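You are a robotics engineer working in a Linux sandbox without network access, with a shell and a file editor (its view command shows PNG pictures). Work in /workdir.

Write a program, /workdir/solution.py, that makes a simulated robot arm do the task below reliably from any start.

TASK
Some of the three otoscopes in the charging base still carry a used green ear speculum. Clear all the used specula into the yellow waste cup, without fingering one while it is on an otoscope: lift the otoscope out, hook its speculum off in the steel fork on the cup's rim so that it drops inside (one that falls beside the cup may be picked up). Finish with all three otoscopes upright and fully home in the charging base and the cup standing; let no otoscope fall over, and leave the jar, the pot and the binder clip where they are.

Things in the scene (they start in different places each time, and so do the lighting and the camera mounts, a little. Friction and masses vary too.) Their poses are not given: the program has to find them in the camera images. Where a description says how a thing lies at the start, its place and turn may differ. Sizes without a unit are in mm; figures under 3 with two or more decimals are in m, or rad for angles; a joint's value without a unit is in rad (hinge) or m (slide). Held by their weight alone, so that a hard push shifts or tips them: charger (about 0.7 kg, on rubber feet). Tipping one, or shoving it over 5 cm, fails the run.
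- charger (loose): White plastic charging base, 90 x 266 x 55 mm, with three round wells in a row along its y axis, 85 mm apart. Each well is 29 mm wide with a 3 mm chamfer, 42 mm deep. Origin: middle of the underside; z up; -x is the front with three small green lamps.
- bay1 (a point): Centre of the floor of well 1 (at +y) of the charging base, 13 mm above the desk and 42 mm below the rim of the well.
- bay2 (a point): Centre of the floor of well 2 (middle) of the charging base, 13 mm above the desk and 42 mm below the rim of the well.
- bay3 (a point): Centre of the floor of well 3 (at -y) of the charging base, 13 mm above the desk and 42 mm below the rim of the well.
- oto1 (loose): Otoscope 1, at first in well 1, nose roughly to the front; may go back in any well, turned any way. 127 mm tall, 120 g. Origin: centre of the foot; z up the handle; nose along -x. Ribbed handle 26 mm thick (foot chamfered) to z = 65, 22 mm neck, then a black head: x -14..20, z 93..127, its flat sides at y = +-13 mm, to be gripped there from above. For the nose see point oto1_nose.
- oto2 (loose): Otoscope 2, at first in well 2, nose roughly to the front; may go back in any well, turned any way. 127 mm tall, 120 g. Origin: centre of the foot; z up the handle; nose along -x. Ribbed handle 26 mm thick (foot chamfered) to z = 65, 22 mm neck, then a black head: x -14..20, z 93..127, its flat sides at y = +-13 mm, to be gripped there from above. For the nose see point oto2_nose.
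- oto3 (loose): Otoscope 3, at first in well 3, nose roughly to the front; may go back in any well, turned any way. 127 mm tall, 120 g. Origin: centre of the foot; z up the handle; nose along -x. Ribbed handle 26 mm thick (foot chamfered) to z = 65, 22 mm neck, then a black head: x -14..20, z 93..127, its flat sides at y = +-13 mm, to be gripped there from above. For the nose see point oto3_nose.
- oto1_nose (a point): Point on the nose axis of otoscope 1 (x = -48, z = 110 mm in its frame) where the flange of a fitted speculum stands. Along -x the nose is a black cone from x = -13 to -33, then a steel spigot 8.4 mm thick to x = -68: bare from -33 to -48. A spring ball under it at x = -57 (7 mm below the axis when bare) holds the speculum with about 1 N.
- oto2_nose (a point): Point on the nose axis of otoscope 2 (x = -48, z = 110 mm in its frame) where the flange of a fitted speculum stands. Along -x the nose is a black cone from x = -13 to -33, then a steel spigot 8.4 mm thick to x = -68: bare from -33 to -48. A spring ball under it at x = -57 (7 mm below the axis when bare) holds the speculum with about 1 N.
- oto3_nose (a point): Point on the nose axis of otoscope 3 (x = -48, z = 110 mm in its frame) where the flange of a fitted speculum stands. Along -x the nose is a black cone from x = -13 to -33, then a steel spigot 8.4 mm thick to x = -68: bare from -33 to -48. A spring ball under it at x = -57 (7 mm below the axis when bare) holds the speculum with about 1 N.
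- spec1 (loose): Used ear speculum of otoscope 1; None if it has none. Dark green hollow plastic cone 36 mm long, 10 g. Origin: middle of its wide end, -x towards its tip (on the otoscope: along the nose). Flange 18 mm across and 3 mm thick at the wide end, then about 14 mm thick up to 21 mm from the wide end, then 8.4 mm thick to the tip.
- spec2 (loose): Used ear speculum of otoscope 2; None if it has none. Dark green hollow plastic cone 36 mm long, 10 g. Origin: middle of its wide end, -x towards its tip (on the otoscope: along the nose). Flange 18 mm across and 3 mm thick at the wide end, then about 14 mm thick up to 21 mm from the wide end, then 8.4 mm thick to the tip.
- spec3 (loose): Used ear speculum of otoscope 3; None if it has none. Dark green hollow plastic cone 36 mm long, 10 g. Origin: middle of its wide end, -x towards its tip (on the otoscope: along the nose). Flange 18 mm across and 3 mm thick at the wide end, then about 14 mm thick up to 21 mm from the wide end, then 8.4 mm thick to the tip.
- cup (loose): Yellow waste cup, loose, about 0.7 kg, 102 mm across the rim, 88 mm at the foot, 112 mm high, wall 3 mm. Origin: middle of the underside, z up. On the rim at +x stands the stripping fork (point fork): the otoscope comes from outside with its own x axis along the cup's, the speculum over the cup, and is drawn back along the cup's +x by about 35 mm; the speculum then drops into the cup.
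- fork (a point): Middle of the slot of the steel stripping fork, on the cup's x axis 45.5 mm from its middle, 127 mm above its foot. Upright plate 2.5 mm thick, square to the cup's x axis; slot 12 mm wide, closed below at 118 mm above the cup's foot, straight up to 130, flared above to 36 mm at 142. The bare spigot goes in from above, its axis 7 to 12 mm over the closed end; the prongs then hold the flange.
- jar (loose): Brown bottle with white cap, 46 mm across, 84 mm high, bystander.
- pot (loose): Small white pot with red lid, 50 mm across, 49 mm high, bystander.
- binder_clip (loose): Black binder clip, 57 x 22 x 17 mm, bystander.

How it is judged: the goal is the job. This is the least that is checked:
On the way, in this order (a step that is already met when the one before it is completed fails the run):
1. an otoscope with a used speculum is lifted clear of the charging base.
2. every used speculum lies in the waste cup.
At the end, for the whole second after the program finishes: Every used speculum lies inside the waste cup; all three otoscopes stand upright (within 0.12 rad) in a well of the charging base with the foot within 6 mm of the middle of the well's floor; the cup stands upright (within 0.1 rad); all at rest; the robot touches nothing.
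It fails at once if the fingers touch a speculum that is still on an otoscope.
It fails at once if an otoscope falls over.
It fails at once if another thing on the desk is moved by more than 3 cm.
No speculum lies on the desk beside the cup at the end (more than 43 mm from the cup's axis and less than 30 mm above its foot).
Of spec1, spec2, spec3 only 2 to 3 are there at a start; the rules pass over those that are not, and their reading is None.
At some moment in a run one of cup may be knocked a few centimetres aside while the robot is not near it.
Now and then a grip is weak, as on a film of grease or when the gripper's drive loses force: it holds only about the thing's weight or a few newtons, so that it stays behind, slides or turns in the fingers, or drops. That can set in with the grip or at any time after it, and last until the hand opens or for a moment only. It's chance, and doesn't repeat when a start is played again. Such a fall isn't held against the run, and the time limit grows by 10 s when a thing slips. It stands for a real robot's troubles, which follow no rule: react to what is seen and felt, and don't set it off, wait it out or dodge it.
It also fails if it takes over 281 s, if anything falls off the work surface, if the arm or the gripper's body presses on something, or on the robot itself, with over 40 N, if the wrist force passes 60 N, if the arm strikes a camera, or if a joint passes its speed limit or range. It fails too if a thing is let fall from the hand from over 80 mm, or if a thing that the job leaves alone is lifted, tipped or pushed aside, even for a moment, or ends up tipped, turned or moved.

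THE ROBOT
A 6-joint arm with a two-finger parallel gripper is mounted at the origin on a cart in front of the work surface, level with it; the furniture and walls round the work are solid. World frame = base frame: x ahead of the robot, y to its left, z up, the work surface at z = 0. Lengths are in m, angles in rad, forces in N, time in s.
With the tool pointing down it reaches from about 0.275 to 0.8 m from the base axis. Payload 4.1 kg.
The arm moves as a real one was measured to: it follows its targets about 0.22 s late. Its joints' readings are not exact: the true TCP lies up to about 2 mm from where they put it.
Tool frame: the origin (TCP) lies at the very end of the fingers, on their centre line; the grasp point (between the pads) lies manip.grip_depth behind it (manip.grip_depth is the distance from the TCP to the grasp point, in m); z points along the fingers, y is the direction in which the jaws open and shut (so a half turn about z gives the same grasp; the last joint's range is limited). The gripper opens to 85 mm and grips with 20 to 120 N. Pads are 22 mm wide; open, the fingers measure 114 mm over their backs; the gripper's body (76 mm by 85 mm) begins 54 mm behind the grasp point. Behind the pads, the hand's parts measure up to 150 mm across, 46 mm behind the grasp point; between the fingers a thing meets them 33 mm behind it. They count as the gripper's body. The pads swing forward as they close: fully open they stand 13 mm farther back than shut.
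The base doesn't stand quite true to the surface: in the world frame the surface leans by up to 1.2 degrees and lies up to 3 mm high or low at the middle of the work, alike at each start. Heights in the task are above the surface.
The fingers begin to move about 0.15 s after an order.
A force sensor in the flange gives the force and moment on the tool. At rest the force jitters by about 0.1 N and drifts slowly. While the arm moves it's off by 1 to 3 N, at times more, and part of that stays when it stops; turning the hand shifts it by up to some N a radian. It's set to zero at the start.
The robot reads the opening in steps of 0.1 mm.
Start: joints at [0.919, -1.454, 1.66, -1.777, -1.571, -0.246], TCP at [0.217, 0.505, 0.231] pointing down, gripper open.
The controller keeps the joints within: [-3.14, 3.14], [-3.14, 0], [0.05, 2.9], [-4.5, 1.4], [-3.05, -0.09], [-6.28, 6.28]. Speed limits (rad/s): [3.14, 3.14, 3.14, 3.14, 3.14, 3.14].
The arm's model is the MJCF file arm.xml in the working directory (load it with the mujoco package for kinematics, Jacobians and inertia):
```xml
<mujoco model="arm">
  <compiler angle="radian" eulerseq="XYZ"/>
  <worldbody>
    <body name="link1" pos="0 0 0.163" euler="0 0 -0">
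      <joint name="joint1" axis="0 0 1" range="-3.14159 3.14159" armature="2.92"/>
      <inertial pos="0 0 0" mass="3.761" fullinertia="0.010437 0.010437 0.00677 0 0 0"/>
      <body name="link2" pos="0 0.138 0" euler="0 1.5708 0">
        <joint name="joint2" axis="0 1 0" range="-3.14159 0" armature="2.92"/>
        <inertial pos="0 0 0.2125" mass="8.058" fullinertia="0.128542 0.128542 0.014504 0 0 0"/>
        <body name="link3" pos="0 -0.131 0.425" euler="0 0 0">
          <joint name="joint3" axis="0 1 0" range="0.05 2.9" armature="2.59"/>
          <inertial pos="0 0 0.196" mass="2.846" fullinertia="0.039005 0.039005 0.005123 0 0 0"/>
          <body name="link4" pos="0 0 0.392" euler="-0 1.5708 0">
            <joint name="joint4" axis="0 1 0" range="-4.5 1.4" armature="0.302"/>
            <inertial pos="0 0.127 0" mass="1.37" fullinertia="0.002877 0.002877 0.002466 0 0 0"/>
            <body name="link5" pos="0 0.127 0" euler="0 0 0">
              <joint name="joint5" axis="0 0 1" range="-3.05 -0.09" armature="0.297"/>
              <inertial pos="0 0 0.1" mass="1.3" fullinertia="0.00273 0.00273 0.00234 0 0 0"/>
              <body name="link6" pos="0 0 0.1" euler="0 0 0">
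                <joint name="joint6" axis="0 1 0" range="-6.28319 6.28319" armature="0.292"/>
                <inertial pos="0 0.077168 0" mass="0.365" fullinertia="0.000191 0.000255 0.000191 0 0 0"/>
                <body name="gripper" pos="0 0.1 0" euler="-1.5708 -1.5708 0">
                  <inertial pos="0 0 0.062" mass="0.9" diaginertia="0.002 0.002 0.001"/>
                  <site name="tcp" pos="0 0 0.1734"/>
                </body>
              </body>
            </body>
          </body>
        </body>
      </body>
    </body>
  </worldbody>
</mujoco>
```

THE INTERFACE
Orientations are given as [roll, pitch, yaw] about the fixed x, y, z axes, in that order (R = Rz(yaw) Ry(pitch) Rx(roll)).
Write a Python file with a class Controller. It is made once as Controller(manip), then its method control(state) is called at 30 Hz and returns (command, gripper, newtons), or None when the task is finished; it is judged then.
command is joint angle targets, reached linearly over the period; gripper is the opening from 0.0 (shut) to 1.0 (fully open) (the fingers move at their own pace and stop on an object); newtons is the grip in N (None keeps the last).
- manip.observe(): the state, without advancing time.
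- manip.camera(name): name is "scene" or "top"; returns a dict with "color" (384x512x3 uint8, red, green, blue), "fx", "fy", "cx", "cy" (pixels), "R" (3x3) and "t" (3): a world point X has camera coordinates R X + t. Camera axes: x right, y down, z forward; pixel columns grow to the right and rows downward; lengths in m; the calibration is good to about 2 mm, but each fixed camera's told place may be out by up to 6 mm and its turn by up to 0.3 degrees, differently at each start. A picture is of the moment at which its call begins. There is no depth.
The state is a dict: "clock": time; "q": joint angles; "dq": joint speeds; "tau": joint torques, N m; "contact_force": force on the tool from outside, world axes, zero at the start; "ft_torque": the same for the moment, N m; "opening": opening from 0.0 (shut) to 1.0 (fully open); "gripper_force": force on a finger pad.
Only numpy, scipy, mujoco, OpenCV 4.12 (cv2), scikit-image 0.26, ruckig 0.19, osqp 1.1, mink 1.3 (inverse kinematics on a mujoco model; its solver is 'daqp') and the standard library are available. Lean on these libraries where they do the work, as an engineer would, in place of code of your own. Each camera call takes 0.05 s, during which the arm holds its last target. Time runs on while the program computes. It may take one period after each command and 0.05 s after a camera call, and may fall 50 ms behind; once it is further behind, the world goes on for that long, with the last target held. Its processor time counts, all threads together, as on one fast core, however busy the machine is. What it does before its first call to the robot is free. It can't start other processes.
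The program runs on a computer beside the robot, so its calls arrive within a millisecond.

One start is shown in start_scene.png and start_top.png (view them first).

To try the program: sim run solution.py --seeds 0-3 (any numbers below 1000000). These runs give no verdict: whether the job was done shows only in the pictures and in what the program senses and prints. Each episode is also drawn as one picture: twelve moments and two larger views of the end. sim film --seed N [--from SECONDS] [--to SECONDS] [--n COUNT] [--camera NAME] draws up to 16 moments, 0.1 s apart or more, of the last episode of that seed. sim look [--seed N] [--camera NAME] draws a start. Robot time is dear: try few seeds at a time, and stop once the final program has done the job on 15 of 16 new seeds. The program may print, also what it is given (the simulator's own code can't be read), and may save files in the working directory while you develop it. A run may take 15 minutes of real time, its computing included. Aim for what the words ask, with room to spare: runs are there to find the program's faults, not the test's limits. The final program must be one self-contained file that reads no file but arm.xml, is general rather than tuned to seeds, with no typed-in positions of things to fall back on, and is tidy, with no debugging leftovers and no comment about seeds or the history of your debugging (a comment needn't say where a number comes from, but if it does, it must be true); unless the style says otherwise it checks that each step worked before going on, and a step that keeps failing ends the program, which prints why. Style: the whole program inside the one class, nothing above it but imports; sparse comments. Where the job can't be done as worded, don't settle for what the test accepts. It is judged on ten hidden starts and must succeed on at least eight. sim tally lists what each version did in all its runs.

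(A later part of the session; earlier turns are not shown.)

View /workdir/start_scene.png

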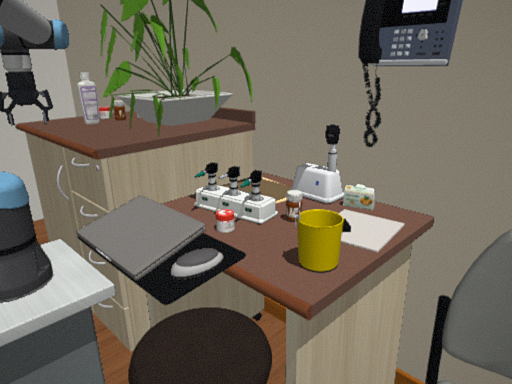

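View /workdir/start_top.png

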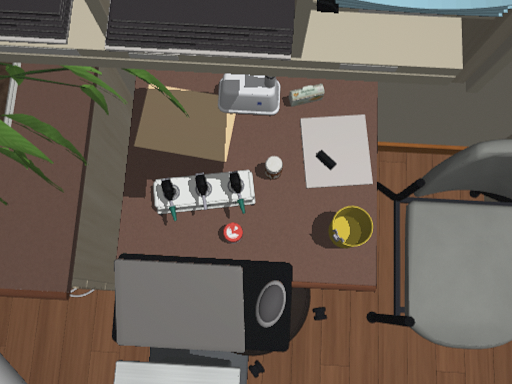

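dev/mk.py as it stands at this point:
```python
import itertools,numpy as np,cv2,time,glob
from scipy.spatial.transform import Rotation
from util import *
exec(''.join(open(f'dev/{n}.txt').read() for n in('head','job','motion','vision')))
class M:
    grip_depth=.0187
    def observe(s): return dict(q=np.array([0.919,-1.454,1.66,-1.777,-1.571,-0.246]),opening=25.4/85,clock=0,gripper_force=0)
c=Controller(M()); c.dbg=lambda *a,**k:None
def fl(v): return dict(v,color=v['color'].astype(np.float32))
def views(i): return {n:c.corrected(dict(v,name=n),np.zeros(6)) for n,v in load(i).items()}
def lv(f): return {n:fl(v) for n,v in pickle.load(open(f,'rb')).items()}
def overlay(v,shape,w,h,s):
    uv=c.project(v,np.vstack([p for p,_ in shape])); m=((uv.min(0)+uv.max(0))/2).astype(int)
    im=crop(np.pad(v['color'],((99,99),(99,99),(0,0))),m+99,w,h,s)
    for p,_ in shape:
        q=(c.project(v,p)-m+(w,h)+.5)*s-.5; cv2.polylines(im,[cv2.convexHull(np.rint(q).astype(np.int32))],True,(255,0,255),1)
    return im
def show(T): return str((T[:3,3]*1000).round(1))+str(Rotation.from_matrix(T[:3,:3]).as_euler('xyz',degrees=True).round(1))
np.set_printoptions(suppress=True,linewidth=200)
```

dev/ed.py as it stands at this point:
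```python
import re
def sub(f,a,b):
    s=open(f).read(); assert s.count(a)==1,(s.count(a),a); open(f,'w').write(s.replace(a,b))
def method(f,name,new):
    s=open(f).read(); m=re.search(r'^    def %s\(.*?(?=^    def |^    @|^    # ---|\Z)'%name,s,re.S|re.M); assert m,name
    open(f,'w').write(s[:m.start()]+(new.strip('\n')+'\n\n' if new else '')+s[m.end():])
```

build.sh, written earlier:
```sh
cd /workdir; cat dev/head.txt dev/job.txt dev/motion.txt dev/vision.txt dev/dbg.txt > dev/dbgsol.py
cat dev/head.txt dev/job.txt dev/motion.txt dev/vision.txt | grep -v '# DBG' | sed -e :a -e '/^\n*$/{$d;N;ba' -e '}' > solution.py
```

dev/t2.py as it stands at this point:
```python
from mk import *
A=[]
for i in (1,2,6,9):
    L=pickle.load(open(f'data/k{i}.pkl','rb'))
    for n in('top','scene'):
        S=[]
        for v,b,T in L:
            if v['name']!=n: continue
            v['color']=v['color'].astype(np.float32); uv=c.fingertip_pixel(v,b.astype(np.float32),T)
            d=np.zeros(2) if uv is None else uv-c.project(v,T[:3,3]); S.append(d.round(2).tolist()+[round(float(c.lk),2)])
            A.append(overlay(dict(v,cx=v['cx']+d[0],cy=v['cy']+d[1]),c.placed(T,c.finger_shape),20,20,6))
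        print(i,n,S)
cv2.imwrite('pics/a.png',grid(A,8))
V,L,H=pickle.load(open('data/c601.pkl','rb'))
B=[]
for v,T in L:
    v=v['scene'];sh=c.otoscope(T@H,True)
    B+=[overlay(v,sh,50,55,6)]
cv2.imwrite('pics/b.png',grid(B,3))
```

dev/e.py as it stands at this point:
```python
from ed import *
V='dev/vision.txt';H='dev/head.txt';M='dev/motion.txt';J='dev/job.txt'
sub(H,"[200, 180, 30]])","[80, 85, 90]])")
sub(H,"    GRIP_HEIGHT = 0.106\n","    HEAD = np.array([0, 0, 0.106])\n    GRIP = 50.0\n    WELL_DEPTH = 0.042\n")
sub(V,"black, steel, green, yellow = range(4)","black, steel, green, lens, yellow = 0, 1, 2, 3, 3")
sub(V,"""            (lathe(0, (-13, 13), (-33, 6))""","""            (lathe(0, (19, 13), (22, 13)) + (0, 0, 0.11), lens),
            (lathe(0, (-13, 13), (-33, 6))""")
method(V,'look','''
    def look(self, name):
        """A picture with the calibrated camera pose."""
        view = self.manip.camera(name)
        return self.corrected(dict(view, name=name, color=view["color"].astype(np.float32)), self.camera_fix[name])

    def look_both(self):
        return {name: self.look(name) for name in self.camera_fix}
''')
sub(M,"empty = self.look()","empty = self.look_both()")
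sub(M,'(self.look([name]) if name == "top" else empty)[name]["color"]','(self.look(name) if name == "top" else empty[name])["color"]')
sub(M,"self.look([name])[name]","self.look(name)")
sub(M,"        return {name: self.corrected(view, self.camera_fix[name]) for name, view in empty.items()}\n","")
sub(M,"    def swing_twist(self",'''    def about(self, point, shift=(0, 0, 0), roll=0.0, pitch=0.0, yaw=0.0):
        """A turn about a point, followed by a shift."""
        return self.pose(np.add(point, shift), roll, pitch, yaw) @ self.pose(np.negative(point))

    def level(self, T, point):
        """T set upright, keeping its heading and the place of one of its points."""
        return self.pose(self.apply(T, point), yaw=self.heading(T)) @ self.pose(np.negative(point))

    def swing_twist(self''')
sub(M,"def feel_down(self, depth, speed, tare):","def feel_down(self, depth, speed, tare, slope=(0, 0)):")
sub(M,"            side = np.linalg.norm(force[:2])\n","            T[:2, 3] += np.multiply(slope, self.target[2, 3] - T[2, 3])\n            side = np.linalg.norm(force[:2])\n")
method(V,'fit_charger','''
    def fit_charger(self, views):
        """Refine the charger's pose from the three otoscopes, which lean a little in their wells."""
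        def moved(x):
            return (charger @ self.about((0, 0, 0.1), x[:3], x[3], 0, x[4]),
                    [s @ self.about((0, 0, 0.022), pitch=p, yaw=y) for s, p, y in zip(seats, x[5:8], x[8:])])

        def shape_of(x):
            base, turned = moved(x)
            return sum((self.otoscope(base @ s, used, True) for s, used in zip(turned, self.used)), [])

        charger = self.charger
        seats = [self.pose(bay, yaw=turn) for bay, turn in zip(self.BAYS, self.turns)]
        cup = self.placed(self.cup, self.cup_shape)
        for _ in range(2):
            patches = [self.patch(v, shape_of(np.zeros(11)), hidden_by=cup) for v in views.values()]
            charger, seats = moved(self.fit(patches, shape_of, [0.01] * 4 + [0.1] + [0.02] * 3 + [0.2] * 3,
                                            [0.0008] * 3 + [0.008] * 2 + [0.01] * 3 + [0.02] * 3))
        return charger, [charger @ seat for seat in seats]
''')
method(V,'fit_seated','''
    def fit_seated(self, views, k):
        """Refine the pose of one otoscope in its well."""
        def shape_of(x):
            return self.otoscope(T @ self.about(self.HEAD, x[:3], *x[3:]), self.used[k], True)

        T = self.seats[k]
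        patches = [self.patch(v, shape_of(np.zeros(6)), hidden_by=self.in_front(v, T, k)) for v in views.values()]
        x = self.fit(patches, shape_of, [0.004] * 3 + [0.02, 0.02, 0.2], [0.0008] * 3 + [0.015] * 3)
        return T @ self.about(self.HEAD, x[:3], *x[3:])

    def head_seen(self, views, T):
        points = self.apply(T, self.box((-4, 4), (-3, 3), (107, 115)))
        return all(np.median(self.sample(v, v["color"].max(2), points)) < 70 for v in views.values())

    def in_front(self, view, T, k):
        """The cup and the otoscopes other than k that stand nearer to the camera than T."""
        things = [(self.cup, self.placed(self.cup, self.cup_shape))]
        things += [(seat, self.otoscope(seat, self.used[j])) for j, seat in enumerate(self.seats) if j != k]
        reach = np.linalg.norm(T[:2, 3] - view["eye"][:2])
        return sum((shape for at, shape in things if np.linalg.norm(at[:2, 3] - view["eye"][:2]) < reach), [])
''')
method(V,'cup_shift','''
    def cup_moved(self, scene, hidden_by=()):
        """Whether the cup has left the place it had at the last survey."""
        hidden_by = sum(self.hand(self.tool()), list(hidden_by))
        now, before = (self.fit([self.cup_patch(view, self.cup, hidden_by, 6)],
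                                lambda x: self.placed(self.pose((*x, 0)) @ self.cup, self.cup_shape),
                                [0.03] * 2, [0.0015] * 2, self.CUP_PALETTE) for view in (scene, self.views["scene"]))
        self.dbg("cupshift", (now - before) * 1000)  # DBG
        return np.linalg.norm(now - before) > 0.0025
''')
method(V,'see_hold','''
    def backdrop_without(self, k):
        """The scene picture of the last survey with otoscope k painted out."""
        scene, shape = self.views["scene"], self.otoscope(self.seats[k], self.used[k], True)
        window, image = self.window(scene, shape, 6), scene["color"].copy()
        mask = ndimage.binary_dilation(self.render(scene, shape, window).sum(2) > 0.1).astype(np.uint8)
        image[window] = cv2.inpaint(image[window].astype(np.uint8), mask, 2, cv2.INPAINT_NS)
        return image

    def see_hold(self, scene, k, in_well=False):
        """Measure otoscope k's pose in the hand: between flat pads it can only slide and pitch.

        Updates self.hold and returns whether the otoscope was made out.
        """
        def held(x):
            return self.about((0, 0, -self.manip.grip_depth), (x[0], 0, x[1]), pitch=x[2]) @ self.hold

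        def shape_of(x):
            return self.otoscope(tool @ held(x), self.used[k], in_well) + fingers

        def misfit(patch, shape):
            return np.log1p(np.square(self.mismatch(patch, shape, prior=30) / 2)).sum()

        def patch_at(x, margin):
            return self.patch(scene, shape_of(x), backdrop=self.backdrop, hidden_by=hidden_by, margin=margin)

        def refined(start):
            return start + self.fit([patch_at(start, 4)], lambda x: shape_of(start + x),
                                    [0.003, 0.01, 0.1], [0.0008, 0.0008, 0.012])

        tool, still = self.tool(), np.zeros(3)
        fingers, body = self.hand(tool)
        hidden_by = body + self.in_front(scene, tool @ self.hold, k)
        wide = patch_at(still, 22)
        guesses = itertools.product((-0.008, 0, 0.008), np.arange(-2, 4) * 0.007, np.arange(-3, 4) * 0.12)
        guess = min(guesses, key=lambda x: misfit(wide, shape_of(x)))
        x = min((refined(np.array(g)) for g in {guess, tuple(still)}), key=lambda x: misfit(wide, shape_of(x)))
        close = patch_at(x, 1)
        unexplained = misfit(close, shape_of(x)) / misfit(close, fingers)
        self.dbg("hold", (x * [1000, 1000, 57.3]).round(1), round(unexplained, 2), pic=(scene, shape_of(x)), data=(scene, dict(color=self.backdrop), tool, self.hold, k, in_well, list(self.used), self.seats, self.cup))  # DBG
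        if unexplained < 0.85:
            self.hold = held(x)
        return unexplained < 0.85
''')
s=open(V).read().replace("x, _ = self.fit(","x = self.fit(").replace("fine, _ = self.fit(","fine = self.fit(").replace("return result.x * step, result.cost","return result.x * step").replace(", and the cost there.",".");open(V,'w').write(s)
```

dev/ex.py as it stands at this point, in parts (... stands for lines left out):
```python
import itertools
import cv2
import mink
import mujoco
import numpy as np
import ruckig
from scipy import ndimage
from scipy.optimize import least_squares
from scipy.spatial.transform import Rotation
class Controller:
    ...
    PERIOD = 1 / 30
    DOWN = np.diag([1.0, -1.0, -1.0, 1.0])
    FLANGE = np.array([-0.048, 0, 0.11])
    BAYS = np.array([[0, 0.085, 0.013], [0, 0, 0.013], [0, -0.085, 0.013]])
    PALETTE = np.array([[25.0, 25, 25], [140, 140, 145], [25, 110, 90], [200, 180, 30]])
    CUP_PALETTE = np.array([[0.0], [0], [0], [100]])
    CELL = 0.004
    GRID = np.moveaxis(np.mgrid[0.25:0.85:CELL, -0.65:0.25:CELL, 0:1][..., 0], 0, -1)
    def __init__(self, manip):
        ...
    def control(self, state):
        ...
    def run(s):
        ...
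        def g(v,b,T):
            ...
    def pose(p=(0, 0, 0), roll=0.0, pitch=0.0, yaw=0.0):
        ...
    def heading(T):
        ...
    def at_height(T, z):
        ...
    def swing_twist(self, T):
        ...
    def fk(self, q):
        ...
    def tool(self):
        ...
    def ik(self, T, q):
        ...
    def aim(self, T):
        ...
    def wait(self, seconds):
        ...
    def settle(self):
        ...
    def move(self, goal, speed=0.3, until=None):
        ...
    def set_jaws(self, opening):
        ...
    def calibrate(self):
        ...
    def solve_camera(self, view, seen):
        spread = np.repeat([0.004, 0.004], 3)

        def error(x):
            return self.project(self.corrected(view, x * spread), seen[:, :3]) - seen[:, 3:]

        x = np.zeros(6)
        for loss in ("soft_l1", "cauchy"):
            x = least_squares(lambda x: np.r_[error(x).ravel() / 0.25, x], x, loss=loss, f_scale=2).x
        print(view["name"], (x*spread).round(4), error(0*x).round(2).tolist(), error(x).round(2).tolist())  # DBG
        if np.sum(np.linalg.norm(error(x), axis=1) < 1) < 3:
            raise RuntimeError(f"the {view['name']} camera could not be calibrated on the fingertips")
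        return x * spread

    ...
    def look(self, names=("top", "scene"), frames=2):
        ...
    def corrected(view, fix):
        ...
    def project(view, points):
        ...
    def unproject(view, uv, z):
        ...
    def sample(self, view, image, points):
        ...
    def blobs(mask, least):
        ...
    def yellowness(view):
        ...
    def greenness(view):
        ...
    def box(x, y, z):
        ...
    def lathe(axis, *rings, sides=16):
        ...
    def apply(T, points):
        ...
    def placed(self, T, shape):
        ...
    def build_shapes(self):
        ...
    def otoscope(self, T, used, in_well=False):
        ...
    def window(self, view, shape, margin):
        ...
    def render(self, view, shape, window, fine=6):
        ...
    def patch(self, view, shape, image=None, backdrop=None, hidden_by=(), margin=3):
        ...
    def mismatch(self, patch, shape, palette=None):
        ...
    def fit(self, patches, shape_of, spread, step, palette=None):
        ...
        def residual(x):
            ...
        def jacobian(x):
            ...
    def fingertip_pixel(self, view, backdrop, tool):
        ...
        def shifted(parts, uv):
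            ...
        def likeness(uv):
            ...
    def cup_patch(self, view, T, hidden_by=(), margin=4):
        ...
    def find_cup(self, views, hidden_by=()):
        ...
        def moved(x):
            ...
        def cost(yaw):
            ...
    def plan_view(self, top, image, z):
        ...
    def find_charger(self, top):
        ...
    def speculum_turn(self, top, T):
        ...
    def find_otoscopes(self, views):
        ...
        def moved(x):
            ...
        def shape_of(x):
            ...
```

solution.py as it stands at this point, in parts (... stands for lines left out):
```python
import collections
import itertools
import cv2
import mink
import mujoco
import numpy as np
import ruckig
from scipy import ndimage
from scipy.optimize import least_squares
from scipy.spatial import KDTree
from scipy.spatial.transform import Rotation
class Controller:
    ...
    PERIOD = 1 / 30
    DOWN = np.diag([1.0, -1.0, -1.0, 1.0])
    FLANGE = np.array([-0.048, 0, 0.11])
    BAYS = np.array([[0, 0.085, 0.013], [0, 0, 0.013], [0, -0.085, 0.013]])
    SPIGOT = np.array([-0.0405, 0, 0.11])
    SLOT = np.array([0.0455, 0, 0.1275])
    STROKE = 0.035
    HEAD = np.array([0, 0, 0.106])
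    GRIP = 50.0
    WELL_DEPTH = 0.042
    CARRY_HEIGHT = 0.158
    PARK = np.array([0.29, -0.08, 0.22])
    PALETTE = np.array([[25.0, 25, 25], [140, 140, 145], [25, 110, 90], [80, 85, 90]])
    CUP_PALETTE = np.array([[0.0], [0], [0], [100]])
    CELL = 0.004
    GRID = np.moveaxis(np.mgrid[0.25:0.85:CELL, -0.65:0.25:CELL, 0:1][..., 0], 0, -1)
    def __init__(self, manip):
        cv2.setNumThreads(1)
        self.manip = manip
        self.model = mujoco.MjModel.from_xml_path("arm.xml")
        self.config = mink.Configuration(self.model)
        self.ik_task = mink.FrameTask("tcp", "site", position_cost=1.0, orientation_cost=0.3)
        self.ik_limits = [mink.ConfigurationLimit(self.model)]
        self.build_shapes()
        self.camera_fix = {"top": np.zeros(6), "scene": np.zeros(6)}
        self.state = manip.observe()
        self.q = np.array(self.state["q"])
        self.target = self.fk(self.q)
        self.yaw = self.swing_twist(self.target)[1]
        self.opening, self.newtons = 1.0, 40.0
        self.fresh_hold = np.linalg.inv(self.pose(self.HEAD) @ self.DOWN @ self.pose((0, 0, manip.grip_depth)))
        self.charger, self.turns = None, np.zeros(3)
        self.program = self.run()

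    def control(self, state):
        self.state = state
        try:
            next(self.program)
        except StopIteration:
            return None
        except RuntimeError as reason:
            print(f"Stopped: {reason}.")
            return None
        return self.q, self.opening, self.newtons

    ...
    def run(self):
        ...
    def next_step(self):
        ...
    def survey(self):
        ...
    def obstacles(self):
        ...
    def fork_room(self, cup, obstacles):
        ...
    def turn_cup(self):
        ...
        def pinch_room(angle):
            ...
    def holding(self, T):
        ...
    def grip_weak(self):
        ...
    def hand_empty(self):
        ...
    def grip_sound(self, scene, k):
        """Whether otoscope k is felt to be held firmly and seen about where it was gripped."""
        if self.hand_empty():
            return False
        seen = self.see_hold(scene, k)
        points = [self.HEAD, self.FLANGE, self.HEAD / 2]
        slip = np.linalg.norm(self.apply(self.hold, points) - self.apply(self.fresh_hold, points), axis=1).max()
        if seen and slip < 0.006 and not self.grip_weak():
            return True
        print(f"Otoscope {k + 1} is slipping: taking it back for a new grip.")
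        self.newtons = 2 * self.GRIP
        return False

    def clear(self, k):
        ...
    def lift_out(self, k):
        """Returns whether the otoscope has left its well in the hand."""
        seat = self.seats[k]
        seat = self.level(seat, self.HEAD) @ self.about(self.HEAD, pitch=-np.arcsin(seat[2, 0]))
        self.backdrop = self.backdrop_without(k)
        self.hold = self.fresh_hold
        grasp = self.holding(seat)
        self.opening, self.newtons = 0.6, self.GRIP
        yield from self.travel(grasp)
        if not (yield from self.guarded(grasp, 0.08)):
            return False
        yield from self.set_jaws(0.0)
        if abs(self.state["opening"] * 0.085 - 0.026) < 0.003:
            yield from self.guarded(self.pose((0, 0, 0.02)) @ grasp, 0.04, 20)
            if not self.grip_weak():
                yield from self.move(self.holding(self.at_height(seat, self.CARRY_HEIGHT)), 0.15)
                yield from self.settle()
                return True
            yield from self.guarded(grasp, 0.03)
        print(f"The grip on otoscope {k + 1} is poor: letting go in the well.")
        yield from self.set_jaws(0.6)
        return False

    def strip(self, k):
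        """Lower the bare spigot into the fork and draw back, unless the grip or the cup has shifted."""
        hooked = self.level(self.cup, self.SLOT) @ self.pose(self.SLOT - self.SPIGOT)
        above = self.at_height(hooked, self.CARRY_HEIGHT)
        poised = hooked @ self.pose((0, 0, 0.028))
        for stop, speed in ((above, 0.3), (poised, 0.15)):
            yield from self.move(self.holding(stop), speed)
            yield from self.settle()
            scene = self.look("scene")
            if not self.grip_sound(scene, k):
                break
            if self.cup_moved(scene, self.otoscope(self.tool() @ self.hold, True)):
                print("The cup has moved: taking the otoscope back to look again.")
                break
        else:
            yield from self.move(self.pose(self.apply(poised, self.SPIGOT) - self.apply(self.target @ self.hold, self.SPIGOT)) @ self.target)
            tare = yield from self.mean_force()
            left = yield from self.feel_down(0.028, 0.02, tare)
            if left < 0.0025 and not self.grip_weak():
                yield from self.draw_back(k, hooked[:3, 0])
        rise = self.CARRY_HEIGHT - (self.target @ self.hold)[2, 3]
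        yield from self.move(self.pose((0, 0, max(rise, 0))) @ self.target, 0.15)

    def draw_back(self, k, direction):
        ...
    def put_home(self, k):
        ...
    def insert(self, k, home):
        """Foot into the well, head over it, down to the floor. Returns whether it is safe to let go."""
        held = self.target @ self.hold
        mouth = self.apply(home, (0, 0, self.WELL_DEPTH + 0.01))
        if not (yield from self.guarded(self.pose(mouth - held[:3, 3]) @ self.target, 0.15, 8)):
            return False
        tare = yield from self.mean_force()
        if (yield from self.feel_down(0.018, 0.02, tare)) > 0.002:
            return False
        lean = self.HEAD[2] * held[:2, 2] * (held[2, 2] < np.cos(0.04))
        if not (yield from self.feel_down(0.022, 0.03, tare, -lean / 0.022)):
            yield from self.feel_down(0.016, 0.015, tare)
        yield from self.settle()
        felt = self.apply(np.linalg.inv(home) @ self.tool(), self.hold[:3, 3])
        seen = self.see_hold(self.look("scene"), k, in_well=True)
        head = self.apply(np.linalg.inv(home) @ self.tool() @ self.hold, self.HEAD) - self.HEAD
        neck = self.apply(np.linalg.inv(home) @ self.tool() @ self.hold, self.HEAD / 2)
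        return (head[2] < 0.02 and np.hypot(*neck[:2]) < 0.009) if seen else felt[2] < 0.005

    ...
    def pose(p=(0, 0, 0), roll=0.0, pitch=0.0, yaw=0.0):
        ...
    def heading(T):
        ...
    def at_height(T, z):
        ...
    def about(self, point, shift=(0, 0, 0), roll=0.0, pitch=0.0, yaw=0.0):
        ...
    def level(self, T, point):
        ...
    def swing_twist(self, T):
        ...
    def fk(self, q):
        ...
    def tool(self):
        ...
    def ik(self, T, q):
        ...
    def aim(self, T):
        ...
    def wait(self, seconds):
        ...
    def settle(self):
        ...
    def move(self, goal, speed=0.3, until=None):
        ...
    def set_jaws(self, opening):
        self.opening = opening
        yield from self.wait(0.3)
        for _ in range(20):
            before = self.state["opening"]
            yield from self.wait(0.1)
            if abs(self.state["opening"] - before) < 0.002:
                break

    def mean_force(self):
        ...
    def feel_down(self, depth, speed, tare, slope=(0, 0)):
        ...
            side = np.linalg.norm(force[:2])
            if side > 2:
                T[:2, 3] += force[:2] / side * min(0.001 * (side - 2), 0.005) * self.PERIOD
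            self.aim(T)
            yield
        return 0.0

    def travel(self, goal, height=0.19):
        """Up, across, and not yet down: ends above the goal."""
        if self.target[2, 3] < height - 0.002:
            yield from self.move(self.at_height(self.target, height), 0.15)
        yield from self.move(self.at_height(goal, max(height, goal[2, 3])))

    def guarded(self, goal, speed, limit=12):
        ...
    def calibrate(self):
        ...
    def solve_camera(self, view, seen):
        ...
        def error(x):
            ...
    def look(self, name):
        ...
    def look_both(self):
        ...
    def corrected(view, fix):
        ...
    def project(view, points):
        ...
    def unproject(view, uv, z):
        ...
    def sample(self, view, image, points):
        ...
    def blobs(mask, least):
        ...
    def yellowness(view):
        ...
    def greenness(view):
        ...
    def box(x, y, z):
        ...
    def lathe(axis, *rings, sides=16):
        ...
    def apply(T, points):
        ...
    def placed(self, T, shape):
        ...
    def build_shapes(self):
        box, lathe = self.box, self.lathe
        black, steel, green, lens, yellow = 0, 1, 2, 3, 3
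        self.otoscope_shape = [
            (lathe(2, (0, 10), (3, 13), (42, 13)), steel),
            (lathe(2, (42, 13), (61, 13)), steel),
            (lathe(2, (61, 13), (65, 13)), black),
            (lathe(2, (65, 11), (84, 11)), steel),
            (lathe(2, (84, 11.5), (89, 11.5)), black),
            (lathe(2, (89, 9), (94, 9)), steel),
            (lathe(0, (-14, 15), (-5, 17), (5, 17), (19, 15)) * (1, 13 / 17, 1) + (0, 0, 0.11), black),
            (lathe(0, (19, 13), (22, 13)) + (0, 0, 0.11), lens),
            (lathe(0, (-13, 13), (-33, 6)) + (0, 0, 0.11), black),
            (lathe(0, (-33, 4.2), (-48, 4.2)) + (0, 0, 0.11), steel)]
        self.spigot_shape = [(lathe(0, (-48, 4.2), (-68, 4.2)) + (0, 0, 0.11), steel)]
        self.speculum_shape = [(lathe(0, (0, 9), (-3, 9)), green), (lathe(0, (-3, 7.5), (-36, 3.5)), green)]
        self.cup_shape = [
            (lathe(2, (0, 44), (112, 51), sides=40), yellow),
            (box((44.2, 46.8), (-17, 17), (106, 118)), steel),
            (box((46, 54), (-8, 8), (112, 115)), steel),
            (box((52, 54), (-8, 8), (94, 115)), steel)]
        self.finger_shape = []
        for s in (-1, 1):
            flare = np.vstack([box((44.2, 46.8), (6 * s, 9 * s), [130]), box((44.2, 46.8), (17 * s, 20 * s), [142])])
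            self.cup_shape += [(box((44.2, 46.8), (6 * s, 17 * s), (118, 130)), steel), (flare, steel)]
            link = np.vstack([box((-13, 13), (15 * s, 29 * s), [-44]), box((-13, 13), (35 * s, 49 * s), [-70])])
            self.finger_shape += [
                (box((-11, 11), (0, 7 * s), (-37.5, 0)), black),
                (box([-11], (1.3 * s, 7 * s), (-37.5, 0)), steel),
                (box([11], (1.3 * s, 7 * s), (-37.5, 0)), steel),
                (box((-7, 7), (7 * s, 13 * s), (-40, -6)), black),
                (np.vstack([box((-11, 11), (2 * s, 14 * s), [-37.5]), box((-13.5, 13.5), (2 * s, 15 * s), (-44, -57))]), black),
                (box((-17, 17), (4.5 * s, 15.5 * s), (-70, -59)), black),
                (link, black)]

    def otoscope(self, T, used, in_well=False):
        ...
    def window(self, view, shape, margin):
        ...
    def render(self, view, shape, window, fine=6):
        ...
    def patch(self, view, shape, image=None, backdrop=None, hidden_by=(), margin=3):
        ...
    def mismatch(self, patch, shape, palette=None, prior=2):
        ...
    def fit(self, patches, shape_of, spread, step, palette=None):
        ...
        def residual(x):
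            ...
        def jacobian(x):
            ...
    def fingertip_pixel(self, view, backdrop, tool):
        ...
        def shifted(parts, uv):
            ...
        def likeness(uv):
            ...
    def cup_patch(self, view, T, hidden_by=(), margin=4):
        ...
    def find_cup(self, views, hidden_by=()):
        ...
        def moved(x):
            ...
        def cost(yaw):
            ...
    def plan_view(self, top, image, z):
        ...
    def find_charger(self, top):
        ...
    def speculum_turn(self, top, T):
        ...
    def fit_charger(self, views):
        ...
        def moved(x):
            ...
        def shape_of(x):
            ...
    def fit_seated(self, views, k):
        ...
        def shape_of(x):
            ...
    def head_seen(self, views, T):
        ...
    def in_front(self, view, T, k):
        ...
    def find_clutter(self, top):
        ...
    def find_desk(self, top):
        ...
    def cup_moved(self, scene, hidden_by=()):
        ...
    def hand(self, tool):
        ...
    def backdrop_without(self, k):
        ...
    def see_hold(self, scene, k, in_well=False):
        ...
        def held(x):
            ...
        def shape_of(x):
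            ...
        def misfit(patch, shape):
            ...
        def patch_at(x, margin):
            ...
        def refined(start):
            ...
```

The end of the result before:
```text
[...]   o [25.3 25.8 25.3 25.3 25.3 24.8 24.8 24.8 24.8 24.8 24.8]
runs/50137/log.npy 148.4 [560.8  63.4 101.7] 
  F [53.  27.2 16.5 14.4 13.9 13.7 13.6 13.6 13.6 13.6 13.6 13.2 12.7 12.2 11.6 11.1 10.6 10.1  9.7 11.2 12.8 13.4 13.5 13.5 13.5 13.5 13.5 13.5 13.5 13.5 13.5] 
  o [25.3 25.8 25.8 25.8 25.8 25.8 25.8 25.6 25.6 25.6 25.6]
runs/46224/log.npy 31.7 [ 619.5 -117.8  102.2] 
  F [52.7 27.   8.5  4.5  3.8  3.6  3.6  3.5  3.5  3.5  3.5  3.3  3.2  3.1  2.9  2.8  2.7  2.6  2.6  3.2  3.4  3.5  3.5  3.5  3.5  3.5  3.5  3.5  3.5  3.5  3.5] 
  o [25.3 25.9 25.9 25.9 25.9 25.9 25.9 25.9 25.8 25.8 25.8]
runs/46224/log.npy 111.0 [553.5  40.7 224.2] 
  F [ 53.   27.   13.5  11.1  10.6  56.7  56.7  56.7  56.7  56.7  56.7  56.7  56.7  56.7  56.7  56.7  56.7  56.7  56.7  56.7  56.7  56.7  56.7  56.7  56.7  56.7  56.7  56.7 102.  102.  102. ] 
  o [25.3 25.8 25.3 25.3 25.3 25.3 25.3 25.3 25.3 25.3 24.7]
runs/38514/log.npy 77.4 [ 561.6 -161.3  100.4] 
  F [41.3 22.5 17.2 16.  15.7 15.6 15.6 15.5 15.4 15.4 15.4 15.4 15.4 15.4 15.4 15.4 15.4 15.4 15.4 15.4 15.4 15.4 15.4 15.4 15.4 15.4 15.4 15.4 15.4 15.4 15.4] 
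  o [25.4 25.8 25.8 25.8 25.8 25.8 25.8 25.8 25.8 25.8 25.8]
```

```bash
cd /workdir; cat > dev/t5.py <<'E'
from mk import *
import io,contextlib
for i in (1,2,6,9):
    L=pickle.load(open(f'data/k{i}.pkl','rb')); V=views(i)
    for n in V:
        S=[(*T[:3,3],*c.fingertip_pixel(fl(v),b.astype(np.float32),T)) for v,b,T in L if v['name']==n]
        with contextlib.redirect_stdout(io.StringIO()): V[n]=c.corrected(V[n],c.solve_camera(V[n],np.array(S)))
    c.cup=T=c.find_cup(V); r=V['scene']['R'][0]*[1,1,0]
    d=[c.fit([c.cup_patch(v,T)],lambda x:c.placed(c.pose(x[0]*r)@T,c.cup_shape),[.01],[.0008],c.CUP_PALETTE)[0] for v in V.values()]
    print(i,show(T),'top-scene',round((d[0]-d[1])*1e3,2))
E
OMP_NUM_THREADS=1 python dev/t5.py
cat > dev/e.py <<'E'
from ed import *
V='dev/vision.txt';H='dev/head.txt';M='dev/motion.txt';J='dev/job.txt'
sub(V,"""            self.finger_shape += [
                (box((-11, 11), (0, 7 * s), (-37.5, 0)), black),
                (box([-11], (1.3 * s, 7 * s), (-37.5, 0)), steel),
                (box([11], (1.3 * s, 7 * s), (-37.5, 0)), steel),
                (box((-7, 7), (7 * s, 13 * s), (-40, -6)), black),
                (np.vstack([box((-11, 11), (2 * s, 14 * s), [-37.5]), box((-13.5, 13.5), (2 * s, 15 * s), (-44, -57))]), black),
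                (box((-17, 17), (4.5 * s, 15.5 * s), (-70, -59)), black),
                (link, black)]
""","""            pad = np.vstack([box((-11, 11), (0, 7 * s), (-37.5, -3)), box((-8, 8), (0, 7 * s), [0])])
            edge = np.vstack([box([11], (1.3 * s, 7 * s), (-37.5, -3)), box([8], (1.3 * s, 7 * s), [0])])
            knuckle = np.vstack([box((-11, 11), (2 * s, 14 * s), [-37.5]), box((-13, 13), (2 * s, 15 * s), (-44, -57))])
            self.finger_shape += [
                (pad, black), (edge, steel), (edge * (-1, 1, 1), steel), (knuckle, black), (link, black),
                (box((-7, 7), (7 * s, 13 * s), (-40, -6)), black),
                (box((-17, 17), (4.5 * s, 15.5 * s), (-70, -59)), black)]
""")
sub(H,"GRIP = 50.0","GRIP, FIRM_GRIP = 40.0, 120.0")
sub(H,"        self.charger, self.turns =","        self.carrying = False\n        self.charger, self.turns =")
sub(H,"""        self.state = state
""","""        self.state = state
        if self.carrying and self.grip_weak():
            self.newtons = self.FIRM_GRIP
""")
sub(J,"2 * self.GRIP","self.FIRM_GRIP")
sub(J,"""            yield from self.guarded(self.pose((0, 0, 0.02)) @ grasp, 0.04, 20)
""","""            self.carrying = True
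            yield from self.guarded(self.pose((0, 0, 0.02)) @ grasp, 0.04, 20)
""")
sub(M,"        self.opening = opening\n","        self.opening, self.carrying = opening, False\n")
sub(J,"""        if (yield from self.feel_down(0.018, 0.02, tare)) > 0.002:
            self.dbg("blocked", self.state["contact_force"] - tare)  # DBG
            return False
""","""        if not (yield from self.feel_into(0.018, tare)):
            return False
""")
sub(J,"""            left = yield from self.feel_down(0.028, 0.02, tare)
            self.dbg("slot", left, self.state["contact_force"] - tare, self.state["ft_torque"])  # DBG
            if left < 0.0025 and not self.grip_weak():
""","""            if (yield from self.feel_into(0.028, tare)) and not self.grip_weak():
""")
sub(M,"    def travel(self",'''    def feel_into(self, depth, tare):
        """Lower into a funnel, stepping the way its wall pushes. Returns whether the depth was reached."""
        for _ in range(4):
            depth = yield from self.feel_down(depth, 0.02, tare)
            side = (self.state["contact_force"] - tare)[:2]
            if depth: self.dbg("blocked", depth, self.state["contact_force"] - tare)  # DBG
            if depth < 0.0025 or np.linalg.norm(side) < 2:
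                break
            yield from self.move(self.pose((*0.0015 * side / np.linalg.norm(side), 0.002)) @ self.target)
            yield from self.settle()
            depth += 0.002
        return depth < 0.0025

    def travel(self''')
sub(M,"""        print(view["name"], (x*spread).round(4), error(0*x).round(2).tolist(), error(x).round(2).tolist())  # DBG""","""        print(view["name"], len(seen), abs(error(x)).max().round(2))  # DBG""")
E
python dev/e.py; OMP_NUM_THREADS=1 python dev/t5.py; sh dev/build.sh
cat > dev/each.sh <<'E'
# usage: each.sh program seeds... ; one tally line per run
cd /workdir; p=$1; shift; mkdir -p out
for s in "$@"; do (cat $p; echo "# run $s $(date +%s)") > dev/r_$s.py; done
echo "$@" | tr ' ' '\n' | xargs -P4 -I{} sh -c 'sim run dev/r_{}.py --seeds {} > out/{}.txt 2>&1'
E
time sh dev/each.sh dev/dbgsol.py 12 13 14 15 16 17 18 19; grep -hvE ' hold | cupshift |drawn|^1 run| cup \[' out/1?.txt; sim tally | tail -9
```

```text
1 [ 513.2 -333.1    1.2][  0.    0.2 151.5] top-scene 0.33
2 [ 549.7 -345.9    0.3][-0.1 -0.2 67.2] top-scene 1.2
6 [ 502.5 -448.1    1.2][-0.4 -0.5  4.4] top-scene 1.51
9 [ 543.5 -341.6    0.1][-0.4  0.  54.9] top-scene 1.1
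1 [ 513.  -333.1    0.8][ -0.    0.3 151.5] top-scene 0.01
2 [ 549.6 -345.9    0.5][-0.1 -0.1 66.7] top-scene 1.01
6 [ 502.4 -448.     1.1][-0.3 -0.5  4.4] top-scene 1.16
9 [ 543.5 -341.5    0.2][-0.4 -0.  54.3] top-scene 1.15
seed 12: ran (42.31 s, 1.24 s of it while the program computed)
  peaks (forces smoothed over 0.04 s; joint_speed as a share of its limit): {'wrist_N': 10.55, 'joint_speed': 0.59}
  printed:
    tag 37351
    top 4 0.12
    scene 4 0.15
    26.5 STEP turn the fork towards free desk
    26.5 turn -1.1000 4.1500 0.1355 -0.0065
    Stopped: otoscope 1 is not in its well.
    real 131
seed 13: ran (119.91 s, 8.46 s of it while the program computed)
  peaks (forces smoothed over 0.04 s; joint_speed as a share of its limit): {'wrist_N': 21.72, 'joint_speed': 0.59}
  printed:
    tag 39843
    top 4 0.17
    scene 4 0.13
    26.4 STEP turn the fork towards free desk
    26.4 turn 2.4000 4.6000 0.0879 -0.0284
    42.6 STEP strip otoscope 3
    69.2 home [0.1, -0.08, 0.83] [0.35, -0.05, -0.41] [1.03, -0.06, 52.6] [-1.87, 1.09, 5.23]
    73.1 STEP turn the fork towards free desk
    73.1 turn 0.7000 1.7500 0.1163 -0.0316
    86.3 STEP strip otoscope 2
    113.9 home [0.22, -0.07, 1.16] [-1.64, -0.04, 0.15] [-1.47, -0.06, 53.15] [-2.28, 0.68, 5.89]
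    Done: the specula are in the cup and the otoscopes are home.
    real 420
seed 14: ran (148.72 s, 12.16 s of it while the program computed)
  peaks (forces smoothed over 0.04 s; joint_speed as a share of its limit): {'wrist_N': 19.02, 'joint_speed': 0.59}
  printed:
    tag 73698
    top 4 0.16
    scene 4 0.07
    26.5 STEP turn the fork towards free desk
    26.5 turn 0.8000 2.5000 0.1361 -0.0376
    40.5 STEP strip otoscope 3
    Otoscope 3 is slipping: taking it back for a new grip.
      !! 51.24 grip force 41.5 -> 119.4 opening 24.6
    60.0 home [-0.74, -0.24, -0.06] [2.47, -0.21, -0.13] [0.8, -0.23, 52.9] [-3.05, 0.85, 5.2]
    64.1 STEP strip otoscope 3
    Otoscope 3 is slipping: taking it back for a new grip.
    87.1 home [0.16, 0.05, -0.8] [-0.72, 0.04, -0.09] [-1.41, 0.04, 52.92] [-0.12, 0.03, -0.19]
    91.1 STEP strip otoscope 3
    Otoscope 3 is slipping: taking it back for a new grip.
      !! 101.32 grip force 41.6 -> 119.4 opening 24.6
    109.1 home [0.29, 0.01, 0.11] [2.59, 0.03, 0.11] [1.48, 0.02, 53.12] [-0.19, 0.47, 4.26]
    113.1 STEP strip otoscope 3
    Otoscope 3 is slipping: taking it back for a new grip.
      !! 123.67 grip force 41.9 -> 119.4 opening 24.6
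    131.4 home [0.33, -0.01, 0.16] [2.82, 0.01, -0.01] [1.39, -0.0, 53.01] [-1.28, 0.5, 4.85]
    135.4 STEP strip otoscope 3
    The grip on otoscope 3 is poor: letting go in the well.
    Stopped: five tries did not strip otoscope 3.
    real 478
seed 15: ran (41.44 s, 1.14 s of it while the program computed)
  peaks (forces smoothed over 0.04 s; joint_speed as a share of its limit): {'wrist_N': 4.56, 'joint_speed': 0.59}
  printed:
    tag 79579
    top 4 0.17
    scene 4 0.15
    26.6 STEP turn the fork towards free desk
    26.6 turn -1.0000 2.5000 0.1059 -0.0005
    Stopped: the cup is not in sight.
    real 141
seed 16: ran (134.26 s, 9.07 s of it while the program computed)
  peaks (forces smoothed over 0.04 s; joint_speed as a share of its limit): {'wrist_N': 18.37, 'joint_speed': 0.59}
  printed:
    tag 57312
    top 4 0.09
    scene 4 0.12
    26.4 STEP strip otoscope 3
    The grip on otoscope 3 is poor: letting go in the well.
    37.8 STEP strip otoscope 3
    65.3 home [0.43, -0.14, 0.69] [-0.08, -0.1, 0.3] [-0.45, -0.12, 53.3] [-0.15, -0.07, 3.26]
    69.2 STEP strip otoscope 2
    96.4 home [0.32, -0.08, 0.46] [1.06, -0.05, -0.12] [0.3, -0.07, 52.88] [-0.2, -0.4, 3.22]
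    100.1 STEP strip otoscope 1
    128.5 home [0.28, -0.04, 0.37] [1.44, -0.03, -0.11] [0.87, -0.04, 52.89] [0.43, 0.34, 2.83]
    Done: the specula are in the cup and the otoscopes are home.
    real 472
seed 17: ran (142.74 s, 10.53 s of it while the program computed)
  peaks (forces smoothed over 0.04 s; joint_speed as a share of its limit): {'wrist_N': 19.5, 'joint_speed': 0.62}
  printed:
    tag 42906
    top 4 0.09
    scene 4 0.12
    26.4 STEP strip otoscope 3
    The grip on otoscope 3 is poor: letting go in the well.
    37.7 STEP strip otoscope 3
    The grip on otoscope 3 is poor: letting go in the well.
    48.8 STEP strip otoscope 3
    75.5 home [0.3, -0.12, 0.48] [2.85, -0.09, -0.01] [1.33, -0.11, 53.01] [-0.1, 0.05, 3.61]
    79.3 STEP strip otoscope 2
    105.9 home [0.38, -0.09, 0.57] [2.57, -0.06, 0.21] [1.6, -0.08, 53.22] [-0.46, -0.15, 3.67]
    109.7 STEP strip otoscope 1
    136.6 home [0.25, 0.02, 0.8] [0.77, 0.01, 0.24] [0.57, 0.02, 53.24] [-0.27, 0.66, 3.01]
    Done: the specula are in the cup and the otoscopes are home.
    real 469
seed 18: ran (89.63 s, 5.95 s of it while the program computed)
  peaks (forces smoothed over 0.04 s; joint_speed as a share of its limit): {'wrist_N': 18.47, 'joint_speed': 0.59}
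  printed:
    tag 42205
    top 4 0.2
    scene 4 0.15
    26.5 STEP strip otoscope 2
    53.2 home [0.21, -0.02, 0.79] [0.9, -0.02, -0.25] [0.19, -0.02, 52.75] [0.02, -0.43, 1.98]
    56.9 STEP strip otoscope 1
    83.7 home [0.4, 0.05, 1.04] [0.55, 0.03, -0.62] [-0.68, 0.04, 52.4] [-0.04, 0.08, 3.63]
    Done: the specula are in the cup and the otoscopes are home.
    real 267
seed 19: ran (120.62 s, 8.21 s of it while the program computed)
  peaks (forces smoothed over 0.04 s; joint_speed as a share of its limit): {'wrist_N': 19.77, 'joint_speed': 0.59}
  printed:
    tag 49754
    top 4 0.11
    scene 4 0.07
    26.5 STEP strip otoscope 3
    53.0 home [0.47, 0.08, 0.17] [-1.8, 0.06, -0.68] [-2.33, 0.07, 52.33] [0.49, -0.02, 3.34]
    56.9 STEP strip otoscope 2
      !! 63.60 grip force 40.5 -> 28.4 opening 25.6
      !! 63.63 grip force 28.4 -> 14.6 opening 25.8
      !! 63.70 grip force 11.8 -> 104.1 opening 24.6
      !! 63.73 grip force 104.1 -> 119.3 opening 24.6
    83.6 home [0.42, 0.07, 0.57] [-0.81, 0.05, 0.33] [-1.76, 0.06, 53.34] [0.26, -0.15, 3.16]
    87.4 STEP strip otoscope 1
    114.4 home [1.75, 0.03, 1.36] [-0.0, -0.02, -0.14] [-0.15, 0.0, 52.86] [-0.35, 0.06, 4.0]
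    Done: the specula are in the cup and the otoscopes are home.
    real 381
version 10, dev/r_12.py: 1 runs, on seeds 12; peak wrist force 11 N, highest fall 0 mm, largest shift of a thing to be left alone 0 mm
version 11, dev/r_15.py: 1 runs, on seeds 15; peak wrist force 5 N, highest fall 485 mm, largest shift of a thing to be left alone 0 mm
version 12, dev/r_13.py: 1 runs, on seeds 13; peak wrist force 22 N, highest fall 110 mm, largest shift of a thing to be left alone 0 mm
version 13, dev/r_14.py: 1 runs, on seeds 14; peak wrist force 19 N, highest fall 1 mm, largest shift of a thing to be left alone 0 mm
version 14, dev/r_16.py: 1 runs, on seeds 16; peak wrist force 18 N, highest fall 98 mm, largest shift of a thing to be left alone 0 mm
version 15, dev/r_17.py: 1 runs, on seeds 17; peak wrist force 20 N, highest fall 92 mm, largest shift of a thing to be left alone 0 mm
version 16, dev/r_18.py: 1 runs, on seeds 18; peak wrist force 18 N, highest fall 92 mm, largest shift of a thing to be left alone 0 mm
version 17, dev/r_19.py: 1 runs, on seeds 19; peak wrist force 20 N, highest fall 105 mm, largest shift of a thing to be left alone 0 mm
The program as it stands hasn't run.

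real	14m52.232s
user	0m0.422s
sys	0m0.136s
```

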